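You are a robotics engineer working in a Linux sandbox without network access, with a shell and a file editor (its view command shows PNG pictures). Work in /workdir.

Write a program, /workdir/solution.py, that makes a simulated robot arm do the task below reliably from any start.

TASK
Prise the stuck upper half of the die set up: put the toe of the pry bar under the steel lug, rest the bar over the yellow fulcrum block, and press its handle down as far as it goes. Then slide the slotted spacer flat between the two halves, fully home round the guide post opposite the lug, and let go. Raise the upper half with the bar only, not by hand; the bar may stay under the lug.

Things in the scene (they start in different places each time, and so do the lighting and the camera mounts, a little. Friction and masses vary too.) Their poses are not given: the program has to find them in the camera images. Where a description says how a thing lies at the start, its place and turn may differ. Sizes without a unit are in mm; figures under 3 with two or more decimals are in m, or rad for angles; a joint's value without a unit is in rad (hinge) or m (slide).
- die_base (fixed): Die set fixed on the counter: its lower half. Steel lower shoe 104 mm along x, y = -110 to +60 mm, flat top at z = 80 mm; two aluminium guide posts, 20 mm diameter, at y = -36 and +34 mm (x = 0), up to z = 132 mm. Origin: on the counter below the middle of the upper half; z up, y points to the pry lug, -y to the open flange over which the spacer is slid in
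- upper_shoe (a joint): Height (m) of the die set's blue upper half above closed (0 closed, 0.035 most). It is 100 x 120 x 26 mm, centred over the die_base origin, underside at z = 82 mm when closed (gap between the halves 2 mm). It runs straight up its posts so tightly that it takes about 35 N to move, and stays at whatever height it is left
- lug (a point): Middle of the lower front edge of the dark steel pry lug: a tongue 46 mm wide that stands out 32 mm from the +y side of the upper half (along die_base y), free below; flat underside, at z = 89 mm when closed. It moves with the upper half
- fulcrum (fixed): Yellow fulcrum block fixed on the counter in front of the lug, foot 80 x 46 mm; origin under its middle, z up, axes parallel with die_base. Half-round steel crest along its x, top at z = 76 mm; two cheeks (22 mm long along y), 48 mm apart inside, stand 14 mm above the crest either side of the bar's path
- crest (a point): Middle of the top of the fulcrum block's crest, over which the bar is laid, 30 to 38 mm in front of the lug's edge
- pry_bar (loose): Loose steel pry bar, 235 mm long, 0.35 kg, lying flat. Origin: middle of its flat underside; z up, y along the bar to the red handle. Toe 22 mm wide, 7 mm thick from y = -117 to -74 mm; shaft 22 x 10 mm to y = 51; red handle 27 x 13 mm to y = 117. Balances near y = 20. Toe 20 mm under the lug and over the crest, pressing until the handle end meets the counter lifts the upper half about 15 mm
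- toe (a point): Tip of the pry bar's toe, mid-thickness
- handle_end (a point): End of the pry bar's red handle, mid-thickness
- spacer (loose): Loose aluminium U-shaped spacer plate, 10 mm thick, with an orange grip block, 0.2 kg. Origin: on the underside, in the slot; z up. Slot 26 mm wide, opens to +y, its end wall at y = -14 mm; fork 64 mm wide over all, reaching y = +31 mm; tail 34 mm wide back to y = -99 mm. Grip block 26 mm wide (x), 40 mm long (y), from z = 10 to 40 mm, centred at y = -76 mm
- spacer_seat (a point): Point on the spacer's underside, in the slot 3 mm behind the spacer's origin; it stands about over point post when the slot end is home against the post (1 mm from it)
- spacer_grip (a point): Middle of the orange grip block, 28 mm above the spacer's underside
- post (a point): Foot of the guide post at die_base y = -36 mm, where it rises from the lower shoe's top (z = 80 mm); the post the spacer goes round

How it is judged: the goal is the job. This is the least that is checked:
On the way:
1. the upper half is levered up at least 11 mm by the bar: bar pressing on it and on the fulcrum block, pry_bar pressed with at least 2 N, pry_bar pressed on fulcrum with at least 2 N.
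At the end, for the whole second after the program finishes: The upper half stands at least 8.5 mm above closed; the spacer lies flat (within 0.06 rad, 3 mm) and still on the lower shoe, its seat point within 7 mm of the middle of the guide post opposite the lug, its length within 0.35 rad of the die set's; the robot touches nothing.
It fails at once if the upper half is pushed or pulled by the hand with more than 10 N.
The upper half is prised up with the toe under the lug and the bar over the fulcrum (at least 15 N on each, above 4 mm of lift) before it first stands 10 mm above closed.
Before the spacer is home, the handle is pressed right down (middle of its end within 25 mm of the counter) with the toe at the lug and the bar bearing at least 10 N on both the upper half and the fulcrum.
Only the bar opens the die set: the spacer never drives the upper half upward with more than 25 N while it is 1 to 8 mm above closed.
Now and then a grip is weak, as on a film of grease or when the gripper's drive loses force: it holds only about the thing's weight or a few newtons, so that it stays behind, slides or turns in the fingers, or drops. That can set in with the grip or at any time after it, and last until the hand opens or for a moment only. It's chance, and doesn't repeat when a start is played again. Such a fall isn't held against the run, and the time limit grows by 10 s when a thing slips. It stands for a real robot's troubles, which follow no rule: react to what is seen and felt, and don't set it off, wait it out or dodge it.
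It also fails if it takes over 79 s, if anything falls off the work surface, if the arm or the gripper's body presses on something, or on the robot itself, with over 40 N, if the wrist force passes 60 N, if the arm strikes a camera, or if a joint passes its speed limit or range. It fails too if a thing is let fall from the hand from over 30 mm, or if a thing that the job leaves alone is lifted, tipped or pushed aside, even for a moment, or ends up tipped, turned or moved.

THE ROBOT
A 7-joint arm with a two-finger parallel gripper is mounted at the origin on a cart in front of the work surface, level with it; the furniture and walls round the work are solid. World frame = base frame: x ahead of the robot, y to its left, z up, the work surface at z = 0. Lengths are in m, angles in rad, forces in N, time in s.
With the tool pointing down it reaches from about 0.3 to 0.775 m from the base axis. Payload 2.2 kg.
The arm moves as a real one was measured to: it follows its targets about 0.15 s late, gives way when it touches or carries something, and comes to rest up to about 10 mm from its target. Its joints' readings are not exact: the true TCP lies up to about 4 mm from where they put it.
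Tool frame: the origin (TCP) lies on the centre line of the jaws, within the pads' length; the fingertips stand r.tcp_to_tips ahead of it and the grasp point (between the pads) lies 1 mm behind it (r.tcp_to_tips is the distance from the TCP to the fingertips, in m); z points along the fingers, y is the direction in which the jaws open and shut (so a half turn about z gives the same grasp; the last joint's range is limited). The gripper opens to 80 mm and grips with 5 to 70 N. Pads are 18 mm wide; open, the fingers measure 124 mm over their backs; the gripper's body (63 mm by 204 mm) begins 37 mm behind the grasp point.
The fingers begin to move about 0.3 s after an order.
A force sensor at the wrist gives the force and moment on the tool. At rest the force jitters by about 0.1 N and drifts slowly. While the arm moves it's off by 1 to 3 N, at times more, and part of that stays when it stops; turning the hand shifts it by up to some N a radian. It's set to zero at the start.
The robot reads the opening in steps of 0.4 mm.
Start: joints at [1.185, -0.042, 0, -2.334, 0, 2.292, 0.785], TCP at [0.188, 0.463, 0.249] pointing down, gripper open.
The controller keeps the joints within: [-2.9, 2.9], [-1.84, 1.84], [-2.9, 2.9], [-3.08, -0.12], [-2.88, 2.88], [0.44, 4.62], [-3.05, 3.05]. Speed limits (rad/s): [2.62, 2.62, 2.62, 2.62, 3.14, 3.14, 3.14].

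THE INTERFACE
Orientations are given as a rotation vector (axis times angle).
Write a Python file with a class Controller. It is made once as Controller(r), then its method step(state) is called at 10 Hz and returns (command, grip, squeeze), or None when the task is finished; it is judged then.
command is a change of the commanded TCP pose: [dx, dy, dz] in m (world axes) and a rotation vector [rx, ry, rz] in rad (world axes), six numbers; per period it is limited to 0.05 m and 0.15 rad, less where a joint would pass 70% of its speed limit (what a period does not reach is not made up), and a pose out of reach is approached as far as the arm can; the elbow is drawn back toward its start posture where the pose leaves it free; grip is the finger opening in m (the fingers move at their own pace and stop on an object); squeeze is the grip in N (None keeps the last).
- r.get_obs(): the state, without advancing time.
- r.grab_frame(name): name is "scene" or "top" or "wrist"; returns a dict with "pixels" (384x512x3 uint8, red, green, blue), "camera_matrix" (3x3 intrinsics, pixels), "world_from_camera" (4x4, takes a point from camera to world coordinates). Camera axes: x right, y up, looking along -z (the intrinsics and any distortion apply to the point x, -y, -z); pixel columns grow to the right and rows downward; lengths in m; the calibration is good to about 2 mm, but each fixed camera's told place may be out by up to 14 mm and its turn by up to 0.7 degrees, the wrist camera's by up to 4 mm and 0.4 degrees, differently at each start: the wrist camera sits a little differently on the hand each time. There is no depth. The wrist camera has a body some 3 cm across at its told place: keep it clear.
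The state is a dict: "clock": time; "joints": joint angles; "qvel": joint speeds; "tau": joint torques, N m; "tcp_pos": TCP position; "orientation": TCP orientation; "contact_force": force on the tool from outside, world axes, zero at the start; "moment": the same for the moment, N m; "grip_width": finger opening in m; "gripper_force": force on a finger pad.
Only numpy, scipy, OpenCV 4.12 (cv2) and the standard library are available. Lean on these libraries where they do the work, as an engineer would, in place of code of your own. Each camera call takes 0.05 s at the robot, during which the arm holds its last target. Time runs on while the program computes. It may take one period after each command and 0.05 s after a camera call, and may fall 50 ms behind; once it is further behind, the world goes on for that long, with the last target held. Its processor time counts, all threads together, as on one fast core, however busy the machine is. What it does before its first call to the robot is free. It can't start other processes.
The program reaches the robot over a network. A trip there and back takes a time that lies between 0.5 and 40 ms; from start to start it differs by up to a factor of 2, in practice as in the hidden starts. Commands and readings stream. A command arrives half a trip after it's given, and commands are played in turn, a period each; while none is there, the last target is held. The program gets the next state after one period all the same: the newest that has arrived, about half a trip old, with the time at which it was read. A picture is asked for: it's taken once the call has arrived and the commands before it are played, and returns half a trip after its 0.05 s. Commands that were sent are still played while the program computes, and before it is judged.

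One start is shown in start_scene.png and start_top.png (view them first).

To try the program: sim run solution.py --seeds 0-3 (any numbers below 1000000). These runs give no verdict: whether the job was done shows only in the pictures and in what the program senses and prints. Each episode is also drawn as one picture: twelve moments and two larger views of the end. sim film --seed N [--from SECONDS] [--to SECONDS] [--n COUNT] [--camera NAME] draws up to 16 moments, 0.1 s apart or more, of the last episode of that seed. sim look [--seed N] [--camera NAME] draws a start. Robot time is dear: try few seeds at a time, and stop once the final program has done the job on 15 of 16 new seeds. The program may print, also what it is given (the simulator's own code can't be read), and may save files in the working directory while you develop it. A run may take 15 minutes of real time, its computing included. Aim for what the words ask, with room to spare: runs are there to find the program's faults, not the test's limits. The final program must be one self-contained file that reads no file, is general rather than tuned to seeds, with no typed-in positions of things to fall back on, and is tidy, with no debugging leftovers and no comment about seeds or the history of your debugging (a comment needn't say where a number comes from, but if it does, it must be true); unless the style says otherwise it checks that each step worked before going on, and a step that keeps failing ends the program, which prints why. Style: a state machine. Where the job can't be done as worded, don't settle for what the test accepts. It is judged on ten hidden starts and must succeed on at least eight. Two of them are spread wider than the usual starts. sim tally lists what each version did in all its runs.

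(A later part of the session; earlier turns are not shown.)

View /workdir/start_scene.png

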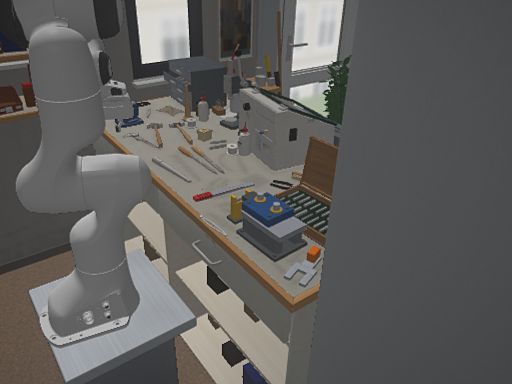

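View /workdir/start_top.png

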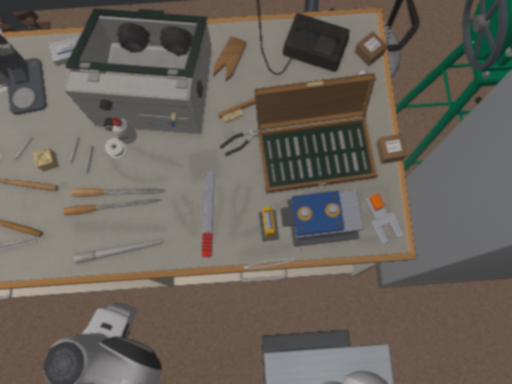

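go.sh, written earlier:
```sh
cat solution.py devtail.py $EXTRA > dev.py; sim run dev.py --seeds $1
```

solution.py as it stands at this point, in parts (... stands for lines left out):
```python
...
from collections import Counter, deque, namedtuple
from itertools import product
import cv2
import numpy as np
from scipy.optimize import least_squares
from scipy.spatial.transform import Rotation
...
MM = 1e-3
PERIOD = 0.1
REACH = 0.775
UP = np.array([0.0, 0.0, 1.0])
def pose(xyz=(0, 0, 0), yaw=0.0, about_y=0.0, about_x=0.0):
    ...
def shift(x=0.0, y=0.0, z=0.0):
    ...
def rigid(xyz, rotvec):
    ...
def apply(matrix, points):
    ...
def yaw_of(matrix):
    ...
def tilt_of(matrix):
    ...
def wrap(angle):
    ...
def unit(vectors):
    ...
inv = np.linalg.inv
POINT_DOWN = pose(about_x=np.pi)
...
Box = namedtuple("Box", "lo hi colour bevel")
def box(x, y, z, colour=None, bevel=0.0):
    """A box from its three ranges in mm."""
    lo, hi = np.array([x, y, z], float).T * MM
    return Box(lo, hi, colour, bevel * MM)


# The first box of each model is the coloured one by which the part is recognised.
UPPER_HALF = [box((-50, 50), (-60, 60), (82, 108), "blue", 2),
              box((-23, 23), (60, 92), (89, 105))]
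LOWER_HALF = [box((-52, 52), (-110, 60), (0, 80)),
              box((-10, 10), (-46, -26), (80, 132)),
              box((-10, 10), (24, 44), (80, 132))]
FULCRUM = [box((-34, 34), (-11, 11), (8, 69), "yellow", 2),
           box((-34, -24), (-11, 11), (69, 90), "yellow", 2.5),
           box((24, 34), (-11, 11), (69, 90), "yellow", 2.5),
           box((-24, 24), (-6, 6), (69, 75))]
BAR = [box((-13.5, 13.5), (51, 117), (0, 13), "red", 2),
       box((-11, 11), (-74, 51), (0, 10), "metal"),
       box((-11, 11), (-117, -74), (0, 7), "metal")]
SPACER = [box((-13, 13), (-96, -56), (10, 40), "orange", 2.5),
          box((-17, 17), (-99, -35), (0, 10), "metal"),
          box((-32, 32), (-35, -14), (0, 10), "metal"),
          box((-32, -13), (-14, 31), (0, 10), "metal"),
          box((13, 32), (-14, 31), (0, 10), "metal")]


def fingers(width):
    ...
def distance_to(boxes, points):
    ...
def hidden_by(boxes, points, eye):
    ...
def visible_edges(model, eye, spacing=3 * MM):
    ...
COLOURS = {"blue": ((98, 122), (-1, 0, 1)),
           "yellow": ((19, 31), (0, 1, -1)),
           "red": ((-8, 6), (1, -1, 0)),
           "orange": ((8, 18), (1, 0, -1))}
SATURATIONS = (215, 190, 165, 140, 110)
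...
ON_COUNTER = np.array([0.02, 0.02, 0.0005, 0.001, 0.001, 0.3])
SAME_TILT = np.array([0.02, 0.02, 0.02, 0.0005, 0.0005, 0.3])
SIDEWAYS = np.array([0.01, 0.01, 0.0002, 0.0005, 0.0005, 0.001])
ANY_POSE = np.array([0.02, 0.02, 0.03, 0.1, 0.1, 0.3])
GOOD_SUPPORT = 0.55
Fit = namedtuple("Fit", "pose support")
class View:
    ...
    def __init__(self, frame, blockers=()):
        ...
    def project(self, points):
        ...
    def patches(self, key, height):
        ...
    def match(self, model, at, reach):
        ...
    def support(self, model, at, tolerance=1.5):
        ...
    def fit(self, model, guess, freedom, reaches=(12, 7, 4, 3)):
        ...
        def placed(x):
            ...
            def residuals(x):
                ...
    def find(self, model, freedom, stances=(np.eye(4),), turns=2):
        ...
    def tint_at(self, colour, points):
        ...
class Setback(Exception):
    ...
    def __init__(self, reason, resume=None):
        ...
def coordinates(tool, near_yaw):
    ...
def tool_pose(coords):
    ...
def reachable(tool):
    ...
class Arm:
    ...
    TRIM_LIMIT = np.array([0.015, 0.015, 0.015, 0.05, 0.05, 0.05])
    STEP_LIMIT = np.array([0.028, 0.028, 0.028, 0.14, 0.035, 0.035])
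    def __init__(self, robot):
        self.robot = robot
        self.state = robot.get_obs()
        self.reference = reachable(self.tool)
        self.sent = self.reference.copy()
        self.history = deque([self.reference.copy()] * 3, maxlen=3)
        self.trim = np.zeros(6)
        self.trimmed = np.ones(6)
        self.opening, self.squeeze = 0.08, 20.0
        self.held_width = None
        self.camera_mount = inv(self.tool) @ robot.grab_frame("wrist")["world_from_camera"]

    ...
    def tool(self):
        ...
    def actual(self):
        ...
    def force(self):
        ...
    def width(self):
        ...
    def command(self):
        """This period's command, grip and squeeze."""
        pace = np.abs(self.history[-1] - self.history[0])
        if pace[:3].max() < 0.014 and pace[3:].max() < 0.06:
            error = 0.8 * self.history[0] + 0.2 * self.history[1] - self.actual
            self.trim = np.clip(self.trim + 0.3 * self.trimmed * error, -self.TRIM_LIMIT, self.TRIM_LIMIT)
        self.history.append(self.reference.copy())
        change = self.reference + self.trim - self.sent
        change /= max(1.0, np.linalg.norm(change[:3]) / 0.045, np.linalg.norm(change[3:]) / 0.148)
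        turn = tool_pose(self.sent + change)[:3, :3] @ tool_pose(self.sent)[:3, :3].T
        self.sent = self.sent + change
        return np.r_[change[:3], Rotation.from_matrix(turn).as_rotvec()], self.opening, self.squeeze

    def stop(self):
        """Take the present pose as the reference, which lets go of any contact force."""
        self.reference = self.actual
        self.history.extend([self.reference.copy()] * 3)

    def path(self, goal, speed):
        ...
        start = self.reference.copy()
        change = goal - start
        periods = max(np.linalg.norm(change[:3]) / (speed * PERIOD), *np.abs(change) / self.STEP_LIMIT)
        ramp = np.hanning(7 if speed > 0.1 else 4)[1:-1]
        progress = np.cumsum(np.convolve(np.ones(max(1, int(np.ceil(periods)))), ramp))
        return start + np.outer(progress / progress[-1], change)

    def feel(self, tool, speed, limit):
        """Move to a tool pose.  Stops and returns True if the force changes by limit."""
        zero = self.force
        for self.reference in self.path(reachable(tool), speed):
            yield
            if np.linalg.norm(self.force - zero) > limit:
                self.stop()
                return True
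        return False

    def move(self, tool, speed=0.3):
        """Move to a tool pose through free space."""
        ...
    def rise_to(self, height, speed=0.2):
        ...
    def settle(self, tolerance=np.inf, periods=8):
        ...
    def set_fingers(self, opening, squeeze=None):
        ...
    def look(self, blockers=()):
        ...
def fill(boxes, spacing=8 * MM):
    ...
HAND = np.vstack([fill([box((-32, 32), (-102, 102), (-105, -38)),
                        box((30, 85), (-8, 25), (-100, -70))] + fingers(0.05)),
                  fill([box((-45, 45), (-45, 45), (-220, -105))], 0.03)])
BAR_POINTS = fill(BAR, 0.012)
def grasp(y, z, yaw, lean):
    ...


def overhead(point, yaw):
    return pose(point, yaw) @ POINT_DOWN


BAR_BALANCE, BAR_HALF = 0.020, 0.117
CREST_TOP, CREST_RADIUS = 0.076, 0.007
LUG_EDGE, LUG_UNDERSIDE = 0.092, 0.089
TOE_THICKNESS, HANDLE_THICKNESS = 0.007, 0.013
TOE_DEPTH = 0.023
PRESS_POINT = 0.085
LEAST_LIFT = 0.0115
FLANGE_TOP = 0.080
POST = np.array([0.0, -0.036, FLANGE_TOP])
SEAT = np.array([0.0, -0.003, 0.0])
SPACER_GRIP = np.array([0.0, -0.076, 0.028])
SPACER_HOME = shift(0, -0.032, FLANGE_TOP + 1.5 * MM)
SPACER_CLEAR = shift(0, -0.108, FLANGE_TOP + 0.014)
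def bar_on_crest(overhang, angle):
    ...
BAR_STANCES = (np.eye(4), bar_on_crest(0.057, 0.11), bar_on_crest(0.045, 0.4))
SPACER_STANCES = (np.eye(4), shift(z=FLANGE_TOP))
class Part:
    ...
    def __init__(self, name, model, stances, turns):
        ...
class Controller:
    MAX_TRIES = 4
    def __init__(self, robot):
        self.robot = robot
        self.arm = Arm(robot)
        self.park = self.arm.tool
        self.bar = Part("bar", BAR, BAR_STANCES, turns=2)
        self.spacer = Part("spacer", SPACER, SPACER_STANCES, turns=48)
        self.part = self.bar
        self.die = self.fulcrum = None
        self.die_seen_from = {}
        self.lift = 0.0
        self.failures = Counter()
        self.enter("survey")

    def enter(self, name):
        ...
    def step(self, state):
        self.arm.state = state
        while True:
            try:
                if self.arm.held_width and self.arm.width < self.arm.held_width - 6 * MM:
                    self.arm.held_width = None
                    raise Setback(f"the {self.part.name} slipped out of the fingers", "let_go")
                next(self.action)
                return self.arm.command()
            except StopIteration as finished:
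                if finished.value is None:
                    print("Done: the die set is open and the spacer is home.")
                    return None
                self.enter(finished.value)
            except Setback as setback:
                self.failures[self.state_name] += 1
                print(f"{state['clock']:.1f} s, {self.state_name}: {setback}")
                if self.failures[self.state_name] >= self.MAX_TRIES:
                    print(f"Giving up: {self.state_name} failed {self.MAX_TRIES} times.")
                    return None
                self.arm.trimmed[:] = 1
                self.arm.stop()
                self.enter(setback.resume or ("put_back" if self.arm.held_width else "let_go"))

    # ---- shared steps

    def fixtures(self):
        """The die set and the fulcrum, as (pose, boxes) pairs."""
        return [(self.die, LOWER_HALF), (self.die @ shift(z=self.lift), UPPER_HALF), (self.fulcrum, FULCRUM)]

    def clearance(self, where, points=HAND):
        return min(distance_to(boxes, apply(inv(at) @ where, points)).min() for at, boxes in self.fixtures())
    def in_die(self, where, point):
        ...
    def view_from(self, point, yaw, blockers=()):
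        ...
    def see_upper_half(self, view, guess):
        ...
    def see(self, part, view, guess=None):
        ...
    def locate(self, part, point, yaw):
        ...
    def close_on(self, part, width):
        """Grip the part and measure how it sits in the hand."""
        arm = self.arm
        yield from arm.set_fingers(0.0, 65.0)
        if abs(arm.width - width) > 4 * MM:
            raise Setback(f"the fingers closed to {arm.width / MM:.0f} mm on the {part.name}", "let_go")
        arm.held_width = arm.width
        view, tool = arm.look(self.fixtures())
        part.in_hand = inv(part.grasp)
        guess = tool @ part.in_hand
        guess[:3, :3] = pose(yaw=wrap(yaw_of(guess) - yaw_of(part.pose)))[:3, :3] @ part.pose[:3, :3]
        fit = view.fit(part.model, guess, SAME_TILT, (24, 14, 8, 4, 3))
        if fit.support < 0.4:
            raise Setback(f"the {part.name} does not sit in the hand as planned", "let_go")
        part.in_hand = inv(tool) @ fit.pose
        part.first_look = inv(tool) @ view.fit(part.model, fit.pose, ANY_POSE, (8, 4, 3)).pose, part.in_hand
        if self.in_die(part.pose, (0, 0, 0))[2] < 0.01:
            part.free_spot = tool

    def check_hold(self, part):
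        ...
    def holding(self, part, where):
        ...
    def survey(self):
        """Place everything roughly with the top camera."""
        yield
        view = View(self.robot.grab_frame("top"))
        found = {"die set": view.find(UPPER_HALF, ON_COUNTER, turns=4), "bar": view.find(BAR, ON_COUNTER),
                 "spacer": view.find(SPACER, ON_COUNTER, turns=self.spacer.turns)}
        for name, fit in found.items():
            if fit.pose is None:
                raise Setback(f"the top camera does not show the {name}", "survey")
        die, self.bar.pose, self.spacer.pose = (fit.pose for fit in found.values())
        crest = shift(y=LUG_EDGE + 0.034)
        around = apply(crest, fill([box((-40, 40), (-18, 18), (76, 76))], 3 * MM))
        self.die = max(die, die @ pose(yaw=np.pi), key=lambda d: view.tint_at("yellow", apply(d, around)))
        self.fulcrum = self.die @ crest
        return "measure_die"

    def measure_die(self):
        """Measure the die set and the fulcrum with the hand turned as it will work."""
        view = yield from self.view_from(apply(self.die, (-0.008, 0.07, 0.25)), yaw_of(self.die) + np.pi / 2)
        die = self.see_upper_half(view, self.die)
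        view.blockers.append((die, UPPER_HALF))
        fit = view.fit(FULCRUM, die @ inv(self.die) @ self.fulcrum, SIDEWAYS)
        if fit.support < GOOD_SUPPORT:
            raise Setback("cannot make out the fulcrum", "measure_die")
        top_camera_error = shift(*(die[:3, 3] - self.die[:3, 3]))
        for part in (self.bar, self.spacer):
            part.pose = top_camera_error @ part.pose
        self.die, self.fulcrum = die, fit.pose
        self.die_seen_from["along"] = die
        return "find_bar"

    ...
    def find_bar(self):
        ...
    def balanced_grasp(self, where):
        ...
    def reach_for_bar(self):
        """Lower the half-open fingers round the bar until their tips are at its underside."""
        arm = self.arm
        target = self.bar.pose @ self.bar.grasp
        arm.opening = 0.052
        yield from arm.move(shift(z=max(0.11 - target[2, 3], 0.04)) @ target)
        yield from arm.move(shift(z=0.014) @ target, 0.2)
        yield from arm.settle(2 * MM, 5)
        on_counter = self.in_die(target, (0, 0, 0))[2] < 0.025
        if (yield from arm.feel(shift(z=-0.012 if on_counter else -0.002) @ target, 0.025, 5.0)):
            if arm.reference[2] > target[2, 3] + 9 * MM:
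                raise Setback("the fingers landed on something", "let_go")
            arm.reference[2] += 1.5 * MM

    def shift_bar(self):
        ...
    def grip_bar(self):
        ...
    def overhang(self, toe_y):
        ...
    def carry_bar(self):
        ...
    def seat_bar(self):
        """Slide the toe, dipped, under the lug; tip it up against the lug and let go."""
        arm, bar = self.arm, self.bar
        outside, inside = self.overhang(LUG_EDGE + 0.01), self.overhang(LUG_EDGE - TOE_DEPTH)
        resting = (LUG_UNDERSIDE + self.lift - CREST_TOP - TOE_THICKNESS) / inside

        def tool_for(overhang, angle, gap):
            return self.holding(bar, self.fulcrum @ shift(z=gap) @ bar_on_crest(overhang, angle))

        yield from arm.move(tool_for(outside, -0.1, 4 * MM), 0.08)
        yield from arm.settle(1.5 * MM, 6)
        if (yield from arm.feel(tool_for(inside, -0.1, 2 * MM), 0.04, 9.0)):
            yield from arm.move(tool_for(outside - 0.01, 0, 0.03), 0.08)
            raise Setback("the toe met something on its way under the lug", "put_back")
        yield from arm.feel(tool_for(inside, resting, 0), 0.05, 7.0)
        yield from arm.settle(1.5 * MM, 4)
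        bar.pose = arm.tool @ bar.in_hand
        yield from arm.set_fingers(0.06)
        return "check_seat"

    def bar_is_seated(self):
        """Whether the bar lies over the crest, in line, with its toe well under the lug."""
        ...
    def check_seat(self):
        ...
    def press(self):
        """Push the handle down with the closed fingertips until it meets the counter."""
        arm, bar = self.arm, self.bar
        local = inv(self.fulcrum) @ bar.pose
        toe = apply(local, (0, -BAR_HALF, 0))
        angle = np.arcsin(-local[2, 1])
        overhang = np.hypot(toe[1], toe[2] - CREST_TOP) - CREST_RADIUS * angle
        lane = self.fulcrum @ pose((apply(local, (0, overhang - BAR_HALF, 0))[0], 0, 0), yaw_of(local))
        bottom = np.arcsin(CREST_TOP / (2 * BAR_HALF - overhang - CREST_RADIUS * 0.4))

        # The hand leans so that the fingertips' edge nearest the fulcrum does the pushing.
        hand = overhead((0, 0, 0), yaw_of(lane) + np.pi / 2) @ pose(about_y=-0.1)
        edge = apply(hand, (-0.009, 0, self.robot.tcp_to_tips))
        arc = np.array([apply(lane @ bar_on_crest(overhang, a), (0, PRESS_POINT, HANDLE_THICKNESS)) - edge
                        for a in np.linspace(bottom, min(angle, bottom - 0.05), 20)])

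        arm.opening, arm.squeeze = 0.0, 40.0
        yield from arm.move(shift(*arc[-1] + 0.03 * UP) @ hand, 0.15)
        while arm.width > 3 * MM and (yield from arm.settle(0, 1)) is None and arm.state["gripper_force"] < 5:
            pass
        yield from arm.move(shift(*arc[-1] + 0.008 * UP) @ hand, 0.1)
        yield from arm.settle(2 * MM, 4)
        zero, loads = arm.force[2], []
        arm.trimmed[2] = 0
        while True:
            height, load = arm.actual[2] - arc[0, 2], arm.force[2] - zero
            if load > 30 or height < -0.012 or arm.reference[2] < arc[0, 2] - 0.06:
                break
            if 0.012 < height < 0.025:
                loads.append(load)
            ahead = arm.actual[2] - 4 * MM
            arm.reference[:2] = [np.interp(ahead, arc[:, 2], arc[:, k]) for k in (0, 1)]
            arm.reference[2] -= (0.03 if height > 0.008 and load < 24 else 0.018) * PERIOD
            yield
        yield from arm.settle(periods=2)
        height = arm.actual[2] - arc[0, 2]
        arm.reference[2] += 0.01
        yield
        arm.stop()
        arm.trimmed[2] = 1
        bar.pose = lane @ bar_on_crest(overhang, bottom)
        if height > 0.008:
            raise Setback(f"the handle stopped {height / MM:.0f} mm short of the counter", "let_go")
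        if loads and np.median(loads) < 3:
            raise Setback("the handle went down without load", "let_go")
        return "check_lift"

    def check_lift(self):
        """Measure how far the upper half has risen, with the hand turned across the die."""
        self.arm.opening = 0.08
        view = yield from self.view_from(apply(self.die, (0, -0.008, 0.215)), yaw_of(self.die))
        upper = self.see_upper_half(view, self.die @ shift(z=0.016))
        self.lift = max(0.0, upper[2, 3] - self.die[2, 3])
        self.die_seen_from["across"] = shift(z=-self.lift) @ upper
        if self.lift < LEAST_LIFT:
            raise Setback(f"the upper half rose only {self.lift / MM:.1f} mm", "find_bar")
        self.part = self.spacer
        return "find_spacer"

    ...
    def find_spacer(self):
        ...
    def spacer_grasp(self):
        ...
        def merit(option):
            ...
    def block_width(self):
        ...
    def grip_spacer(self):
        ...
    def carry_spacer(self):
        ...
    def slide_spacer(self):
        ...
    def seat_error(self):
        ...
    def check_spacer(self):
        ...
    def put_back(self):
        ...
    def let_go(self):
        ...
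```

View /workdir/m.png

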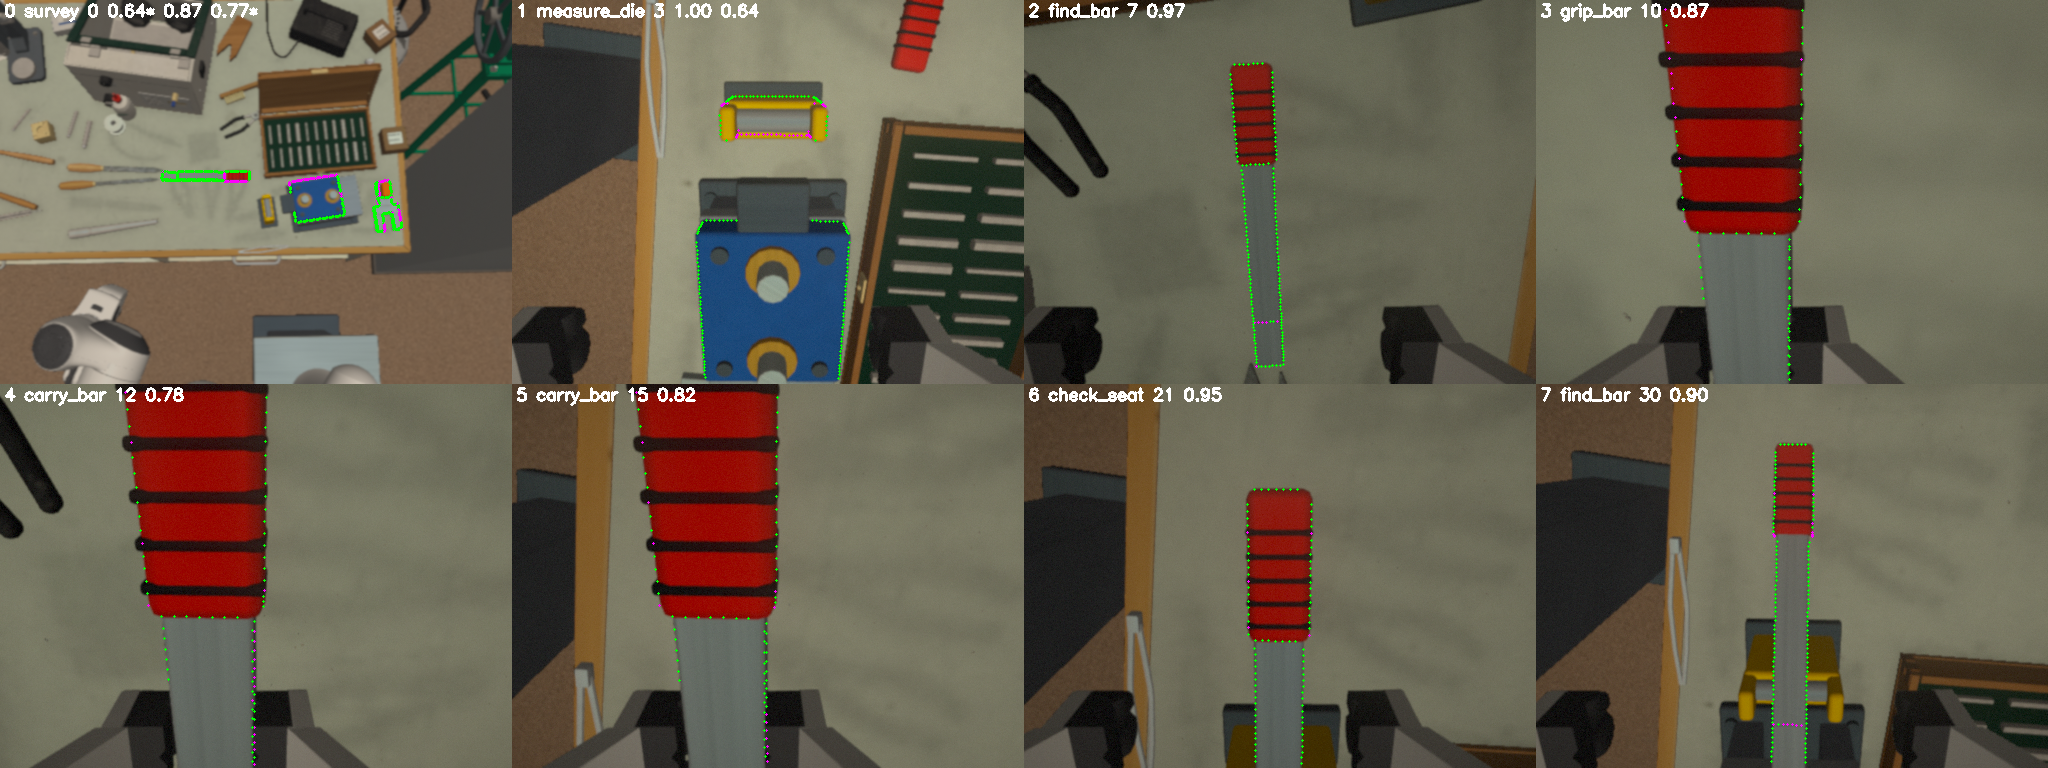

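```bash
cd /workdir; cat > t4.py <<'E'
from solution import *
import pickle
np.set_printoptions(precision=1,suppress=True,linewidth=200)
F,_=pickle.load(open('d/p1.pkl','rb')); L=pickle.load(open('d/r140480.pkl','rb'))
die=pose((.4881,-.0117,0),.1393)
fr=[F[2],F[3],F[4],F[5],L['frames'][1]]
V=[View(f,[(die,UPPER_HALF)]) for f in fr]
res=[]
for top in (62,66,69,72):
 for hb in (9,10,11):
  for hx in (33,34):
   for bev in (1.5,3):
    M=[box((-hx,hx),(-hb,hb),(8,top),'yellow',bev),box((-hx,-24),(-11,11),(top,90),'yellow',bev),box((24,hx),(-11,11),(top,90),'yellow',bev),box((-24,24),(-5,5),(top,74))]
    r=[v.fit(M,die@shift(y=.128),np.array([.01,.01,.002,.0005,.0005,.001]),(16,12,7,4,3)) for v in V]
    res.append((np.mean([x.support for x in r]),top,hb,hx,bev,[round(x.support,2) for x in r],(inv(die)@r[-1].pose)[:3,3]*1e3))
for r in sorted(res,key=lambda r:-r[0])[:8]: print(r)
im=L['frames'][1]['pixels'][60:260,170:350,::-1]
cv2.imwrite('m.png',cv2.resize(im,None,fx=5,fy=5,interpolation=cv2.INTER_CUBIC))
V=[View(F[i]) for i in (6,7)]
res=[]
for back in (-33,-34,-35,-36,-37):
  for bev in (1.5,2.5,3.5):
   for z0 in (8,10,12):
    M=[box((-13,13),(-96,-56),(z0,40),'orange',bev),box((-17,17),(-99,back),(0,10),'metal'),box((-32,32),(back,-14),(0,10),'metal')]+SPACER[3:]
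    r=V[1].fit(M,pose((.4469,-.204,0),1.6085),SAME_TILT); res.append((round(r.support,3),back,bev,z0,r.pose[:3,3]*1e3))
for r in sorted(res,key=lambda r:-r[0])[:8]: print(r)
E
python3 t4.py
```

View /workdir/m.png

```text
(np.float64(0.7294024218480664), 72, 11, 33, 3, [np.float64(0.76), np.float64(0.61), np.float64(0.78), np.float64(0.79), np.float64(0.71)], array([ -0.1, 130.1,   4.3]))
(np.float64(0.6878040882445837), 69, 11, 33, 3, [np.float64(0.72), np.float64(0.61), np.float64(0.76), np.float64(0.69), np.float64(0.67)], array([ -0.1, 130.1,   3.1]))
(np.float64(0.6563134730805158), 72, 11, 33, 1.5, [np.float64(0.69), np.float64(0.63), np.float64(0.64), np.float64(0.69), np.float64(0.63)], array([ -0.1, 129.3,   3.6]))
(np.float64(0.6465393147225446), 72, 10, 33, 3, [np.float64(0.61), np.float64(0.54), np.float64(0.78), np.float64(0.67), np.float64(0.63)], array([ -0.1, 131.1,   3.7]))
(np.float64(0.6465374415795485), 66, 11, 33, 3, [np.float64(0.57), np.float64(0.58), np.float64(0.74), np.float64(0.68), np.float64(0.66)], array([ -0.1, 130. ,   3.1]))
(np.float64(0.6436667272869092), 62, 11, 34, 3, [np.float64(0.62), np.float64(0.57), np.float64(0.73), np.float64(0.69), np.float64(0.6)], array([ -0.1, 129.4,  -1.6]))
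(np.float64(0.6366281201450361), 69, 11, 33, 1.5, [np.float64(0.7), np.float64(0.61), np.float64(0.64), np.float64(0.59), np.float64(0.64)], array([ -0.1, 129.4,   1.6]))
(np.float64(0.6342877204405402), 72, 11, 34, 3, [np.float64(0.63), np.float64(0.6), np.float64(0.64), np.float64(0.69), np.float64(0.61)], array([ -0.1, 129.4,  -0.9]))
(np.float64(0.943), -36, 3.5, 12, array([ 446.9, -203.7,   -2.2]))
(np.float64(0.934), -37, 3.5, 12, array([ 446.7, -203.6,   -2. ]))
(np.float64(0.927), -37, 2.5, 12, array([ 446.7, -203.9,   -2.6]))
(np.float64(0.923), -36, 3.5, 10, array([ 447. , -203.7,   -2.2]))
(np.float64(0.919), -36, 2.5, 12, array([ 447. , -203.9,   -2.8]))
(np.float64(0.918), -37, 3.5, 10, array([ 446.7, -203.6,   -2.1]))
(np.float64(0.911), -34, 3.5, 12, array([ 446.8, -203.7,   -2.1]))
(np.float64(0.911), -35, 3.5, 12, array([ 446.9, -203.7,   -2.3]))
```

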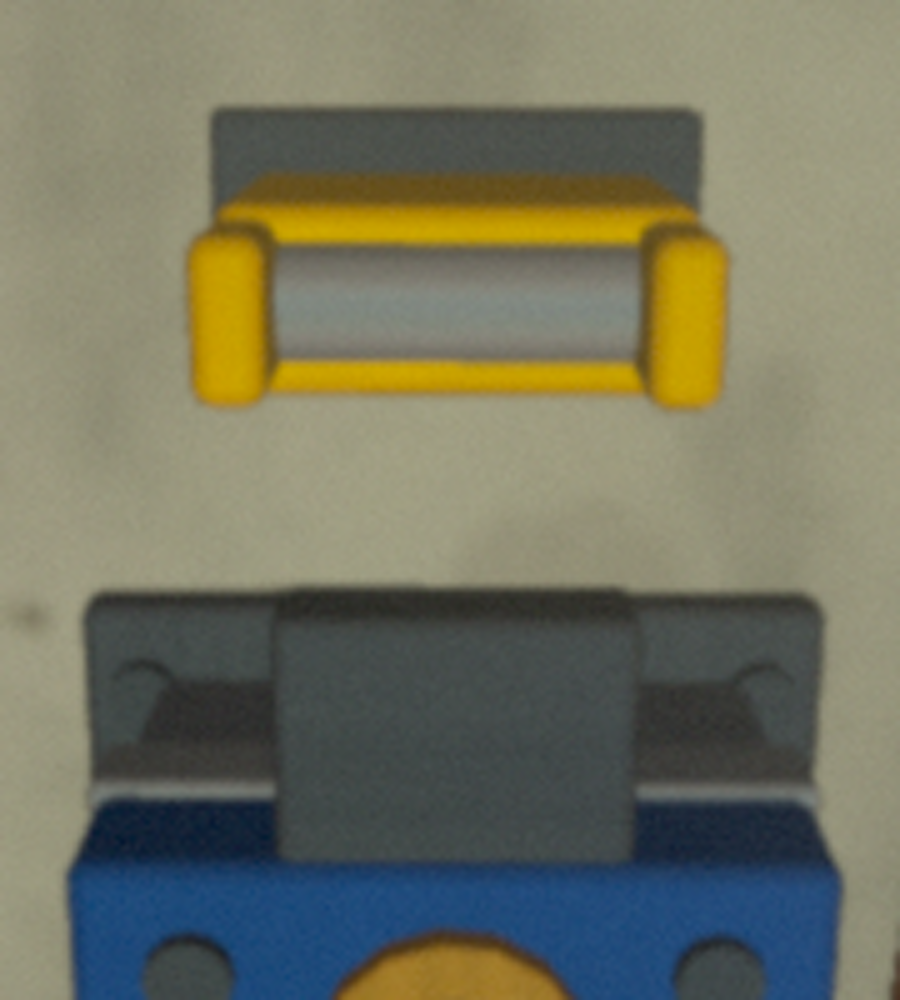

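```bash
cd /workdir; python3 - <<'E'
s=open('solution.py').read()
def R(a,b):
    global s
    assert s.count(a)==1,(s.count(a),a); s=s.replace(a,b)
a=s.index('FULCRUM = ['); b=s.index('BAR = [')
s=s[:a]+'''FULCRUM = [box((-34, 34), (-13, 13), (8, 68), "yellow", 3),
           box((-34, -24), (-11, 11), (64, 90), "yellow", 3),
           box((24, 34), (-11, 11), (64, 90), "yellow", 3),
           box((-24, 24), (-7, 7), (68, 73))]
'''+s[b:]
R('(10, 40), "orange", 2.5','(10, 40), "orange", 3')
s=s.replace('(-99, -35)','(-99, -36)').replace('(-35, -14)','(-36, -14)')
R('0.076, 0.007','0.076, 0.008')
R("deque([self.reference.copy()] * 3, maxlen=3)","deque([self.reference.copy()] * 4, maxlen=4)")
R("self.history.extend([self.reference.copy()] * 3)","self.history.extend([self.reference.copy()] * 4)")
R('''        if pace[:3].max() < 0.014 and pace[3:].max() < 0.06:
            error = 0.8 * self.history[0] + 0.2 * self.history[1] - self.actual
''','''        if pace[:3].max() < 0.026 and pace[3:].max() < 0.09:
            error = 0.2 * self.history[0] + 0.8 * self.history[1] - self.actual
''')
R('''    def feel(self, tool, speed, limit):
        """Move to a tool pose.  Stops and returns True if the force changes by limit."""
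        zero = self.force
        for self.reference in self.path(reachable(tool), speed):
            yield
            if np.linalg.norm(self.force - zero) > limit:
''','''    def feel(self, tool, speed, limit, moment_limit=np.inf):
        """Move to a tool pose.  Stops and returns True if force or moment builds up."""
        force, moment = self.force, self.state["moment"]
        for self.reference in self.path(reachable(tool), speed):
            yield
            growing = np.linalg.norm(self.force) > np.linalg.norm(force) - 3
            if (growing and np.linalg.norm(self.force - force) > limit
                    or np.linalg.norm(self.state["moment"] - moment) > moment_limit):
''')
R('''        self.die = max(die, die @ pose(yaw=np.pi), key=lambda d: view.tint_at("yellow", apply(d, around)))
''','''        die = max((die @ pose(yaw=k * np.pi / 2) for k in range(4)),
                  key=lambda turned: view.tint_at("yellow", apply(turned, around)))
        self.die = view.fit(UPPER_HALF, die, ON_COUNTER, (6, 4, 3)).pose
''')
R('view.find(UPPER_HALF, ON_COUNTER, turns=4)','view.find(UPPER_HALF, ON_COUNTER)')
R("(-0.008, 0.07, 0.25)","(-0.008, 0.04, 0.25)")
R('''        yield from arm.move(tool_for(outside, -0.1, 4 * MM), 0.08)
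        yield from arm.settle(1.5 * MM, 6)
        if (yield from arm.feel(tool_for(inside, -0.1, 2 * MM), 0.04, 9.0)):
            yield from arm.move(tool_for(outside - 0.01, 0, 0.03), 0.08)
            raise Setback("the toe met something on its way under the lug", "put_back")
        yield from arm.feel(tool_for(inside, resting, 0), 0.05, 7.0)
        yield from arm.settle(1.5 * MM, 4)
''','''        yield from arm.move(tool_for(outside, -0.1, 9 * MM), 0.08)
        yield from arm.settle(1.5 * MM, 5)
        touched = yield from arm.feel(tool_for(outside, -0.1, -0.016), 0.02, 6.0, 0.25)
        gap = arm.actual[2] - tool_for(outside, -0.1, 0)[2, 3]
        if not touched or (yield from arm.feel(tool_for(inside, -0.1, gap + 2 * MM), 0.04, 9.0)):
            yield from arm.move(tool_for(outside, -0.1, gap + 4 * MM), 0.08)
            yield from arm.move(tool_for(outside - 0.02, 0, 0.04), 0.08)
            raise Setback("the toe did not find its way over the crest and under the lug", "put_back")
        yield from arm.feel(tool_for(inside, resting, gap), 0.05, 7.0)
        yield from arm.settle(2 * MM, 3)
''')
R("resting = (LUG_UNDERSIDE + self.lift - CREST_TOP - TOE_THICKNESS) / inside","resting = min(0.35, (LUG_UNDERSIDE + self.lift - CREST_TOP - TOE_THICKNESS) / inside)")
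R('''        while arm.width > 3 * MM and (yield from arm.settle(0, 1)) is None and arm.state["gripper_force"] < 5:
            pass
''','''        for _ in range(10):
            if arm.width > 0.012:
                yield
''')
R("arc[-1] + 0.008 * UP","arc[-1] + 0.01 * UP")
R('''        yield from arm.settle(periods=2)
        height = arm.actual[2] - arc[0, 2]
        arm.reference[2] += 0.01
        yield
        arm.stop()
        arm.trimmed[2] = 1
        bar.pose = lane @ bar_on_crest(overhang, bottom)
        if height > 0.008:
            raise Setback(f"the handle stopped {height / MM:.0f} mm short of the counter", "let_go")
        if loads and np.median(loads) < 3:
            raise Setback("the handle went down without load", "let_go")
        return "check_lift"
''','''        arm.stop()
        yield from arm.settle(periods=3)
        arm.trimmed[2] = 1
        bar.pose = lane @ bar_on_crest(overhang, bottom)
        if height > 0.008:
            raise Setback(f"the handle stopped {height / MM:.0f} mm short of the counter", "check_lift")
        if not loads or np.median(loads) < 3:
            raise Setback("the handle went down without load", "check_lift")
        self.pressed_down = True
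        return "check_lift"
''')
R('''        if self.lift < LEAST_LIFT:
            raise Setback(f"the upper half rose only {self.lift / MM:.1f} mm", "find_bar")
''','''        if self.lift < LEAST_LIFT or not self.pressed_down:
            raise Setback(f"the upper half is up {self.lift / MM:.1f} mm and needs prising again", "find_bar")
''')
R("        self.lift = 0.0\n","        self.lift = 0.0\n        self.pressed_down = False\n")
R('''        arm = self.arm
        if self.part.in_hand is not None and arm.width < 3 * MM and self.state_name != "press":
            self.part.in_hand = None
''','''        arm = self.arm
''')
R("load > 30 or","load > 28 or")
R("(0.03 if height > 0.008 and load < 24 else 0.018)","(0.035 if height > 0.006 and load < 23 else 0.022)")
open('solution.py','w').write(s)
E
sh go.sh 1
```

```text
seed 1: ran (56.37 s, 0.37 s of it while the program computed)
  peaks (forces smoothed over 0.04 s; joint_speed as a share of its limit): {'wrist_N': 32.13, 'joint_speed': 0.53}
  printed:
    0.2 survey 
    3.5 measure_die die [487.8 -10.9  -1.1] [139.6   0.    0. ] ful [ -0.  127.5  -0. ]
    7.2 find_bar toe [151.2 391.9   6.8] end [117.4 160.6  -4.8]
    /workdir/d/r142320.pkl
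    10.8 grip_bar plan->seen [-4.2  1.1 -3.1] [-6.2  0.9  7.3] w 21.2
    11.4 s, carry_bar: the bar slipped out of the fingers
    11.4 carry_bar plan->seen [-4.2  1.1 -3.1] [-6.2  0.9  7.3] w 14.0
    13.7 let_go 
    14.7 find_bar toe [160.9 391.4   5.7] end [128.8 159.7   5.7]
    18.9 grip_bar plan->seen [-4.   1.4 -3. ] [-5.  -5.5 -1. ] w 21.5
    23.6 carry_bar plan->seen [-3.9  1.  -0.9] [  2.8  -3.4 -39.3] w 21.5
    28.5 seat_bar 
    30.2 check_seat toe [-0.4 67.5 88.9] end [  2.4 299.   54.9]
    34.6 press 
    38.1 check_lift lift 21.9 across-along [ 1.5  6.7 -0. ] [ 0.7 -0.1  0. ]
    40.5 find_spacer sp [ -70.  -192.4    0.1] [1468.9    0.2    0.1] grasp [  0. -76.  28.] [ 0.  0. -0.] clr 19
    44.4 grip_spacer plan->seen [1.5 3.5 2.9] [-12.6  -1.9   5.5] w 39.7
    48.0 carry_spacer plan->seen [1.2 3.5 2.8] [-12.7   2.9   8. ] w 39.7
    53.0 slide_spacer sp [ -0.1 -32.7  83. ] [-1.1 -1.  -5.8] grasp [  0. -76.  28.] [ 0.  0. -0.] clr 1
    Done: the die set is open and the spacer is home.
    55.0 END seat 0.7 [ -0.7 -33.   77.9] [ 4.3  0.  -0.1]
seed 1 drawn, picture: /workdir/pics/film_4_1.png
1 run
```

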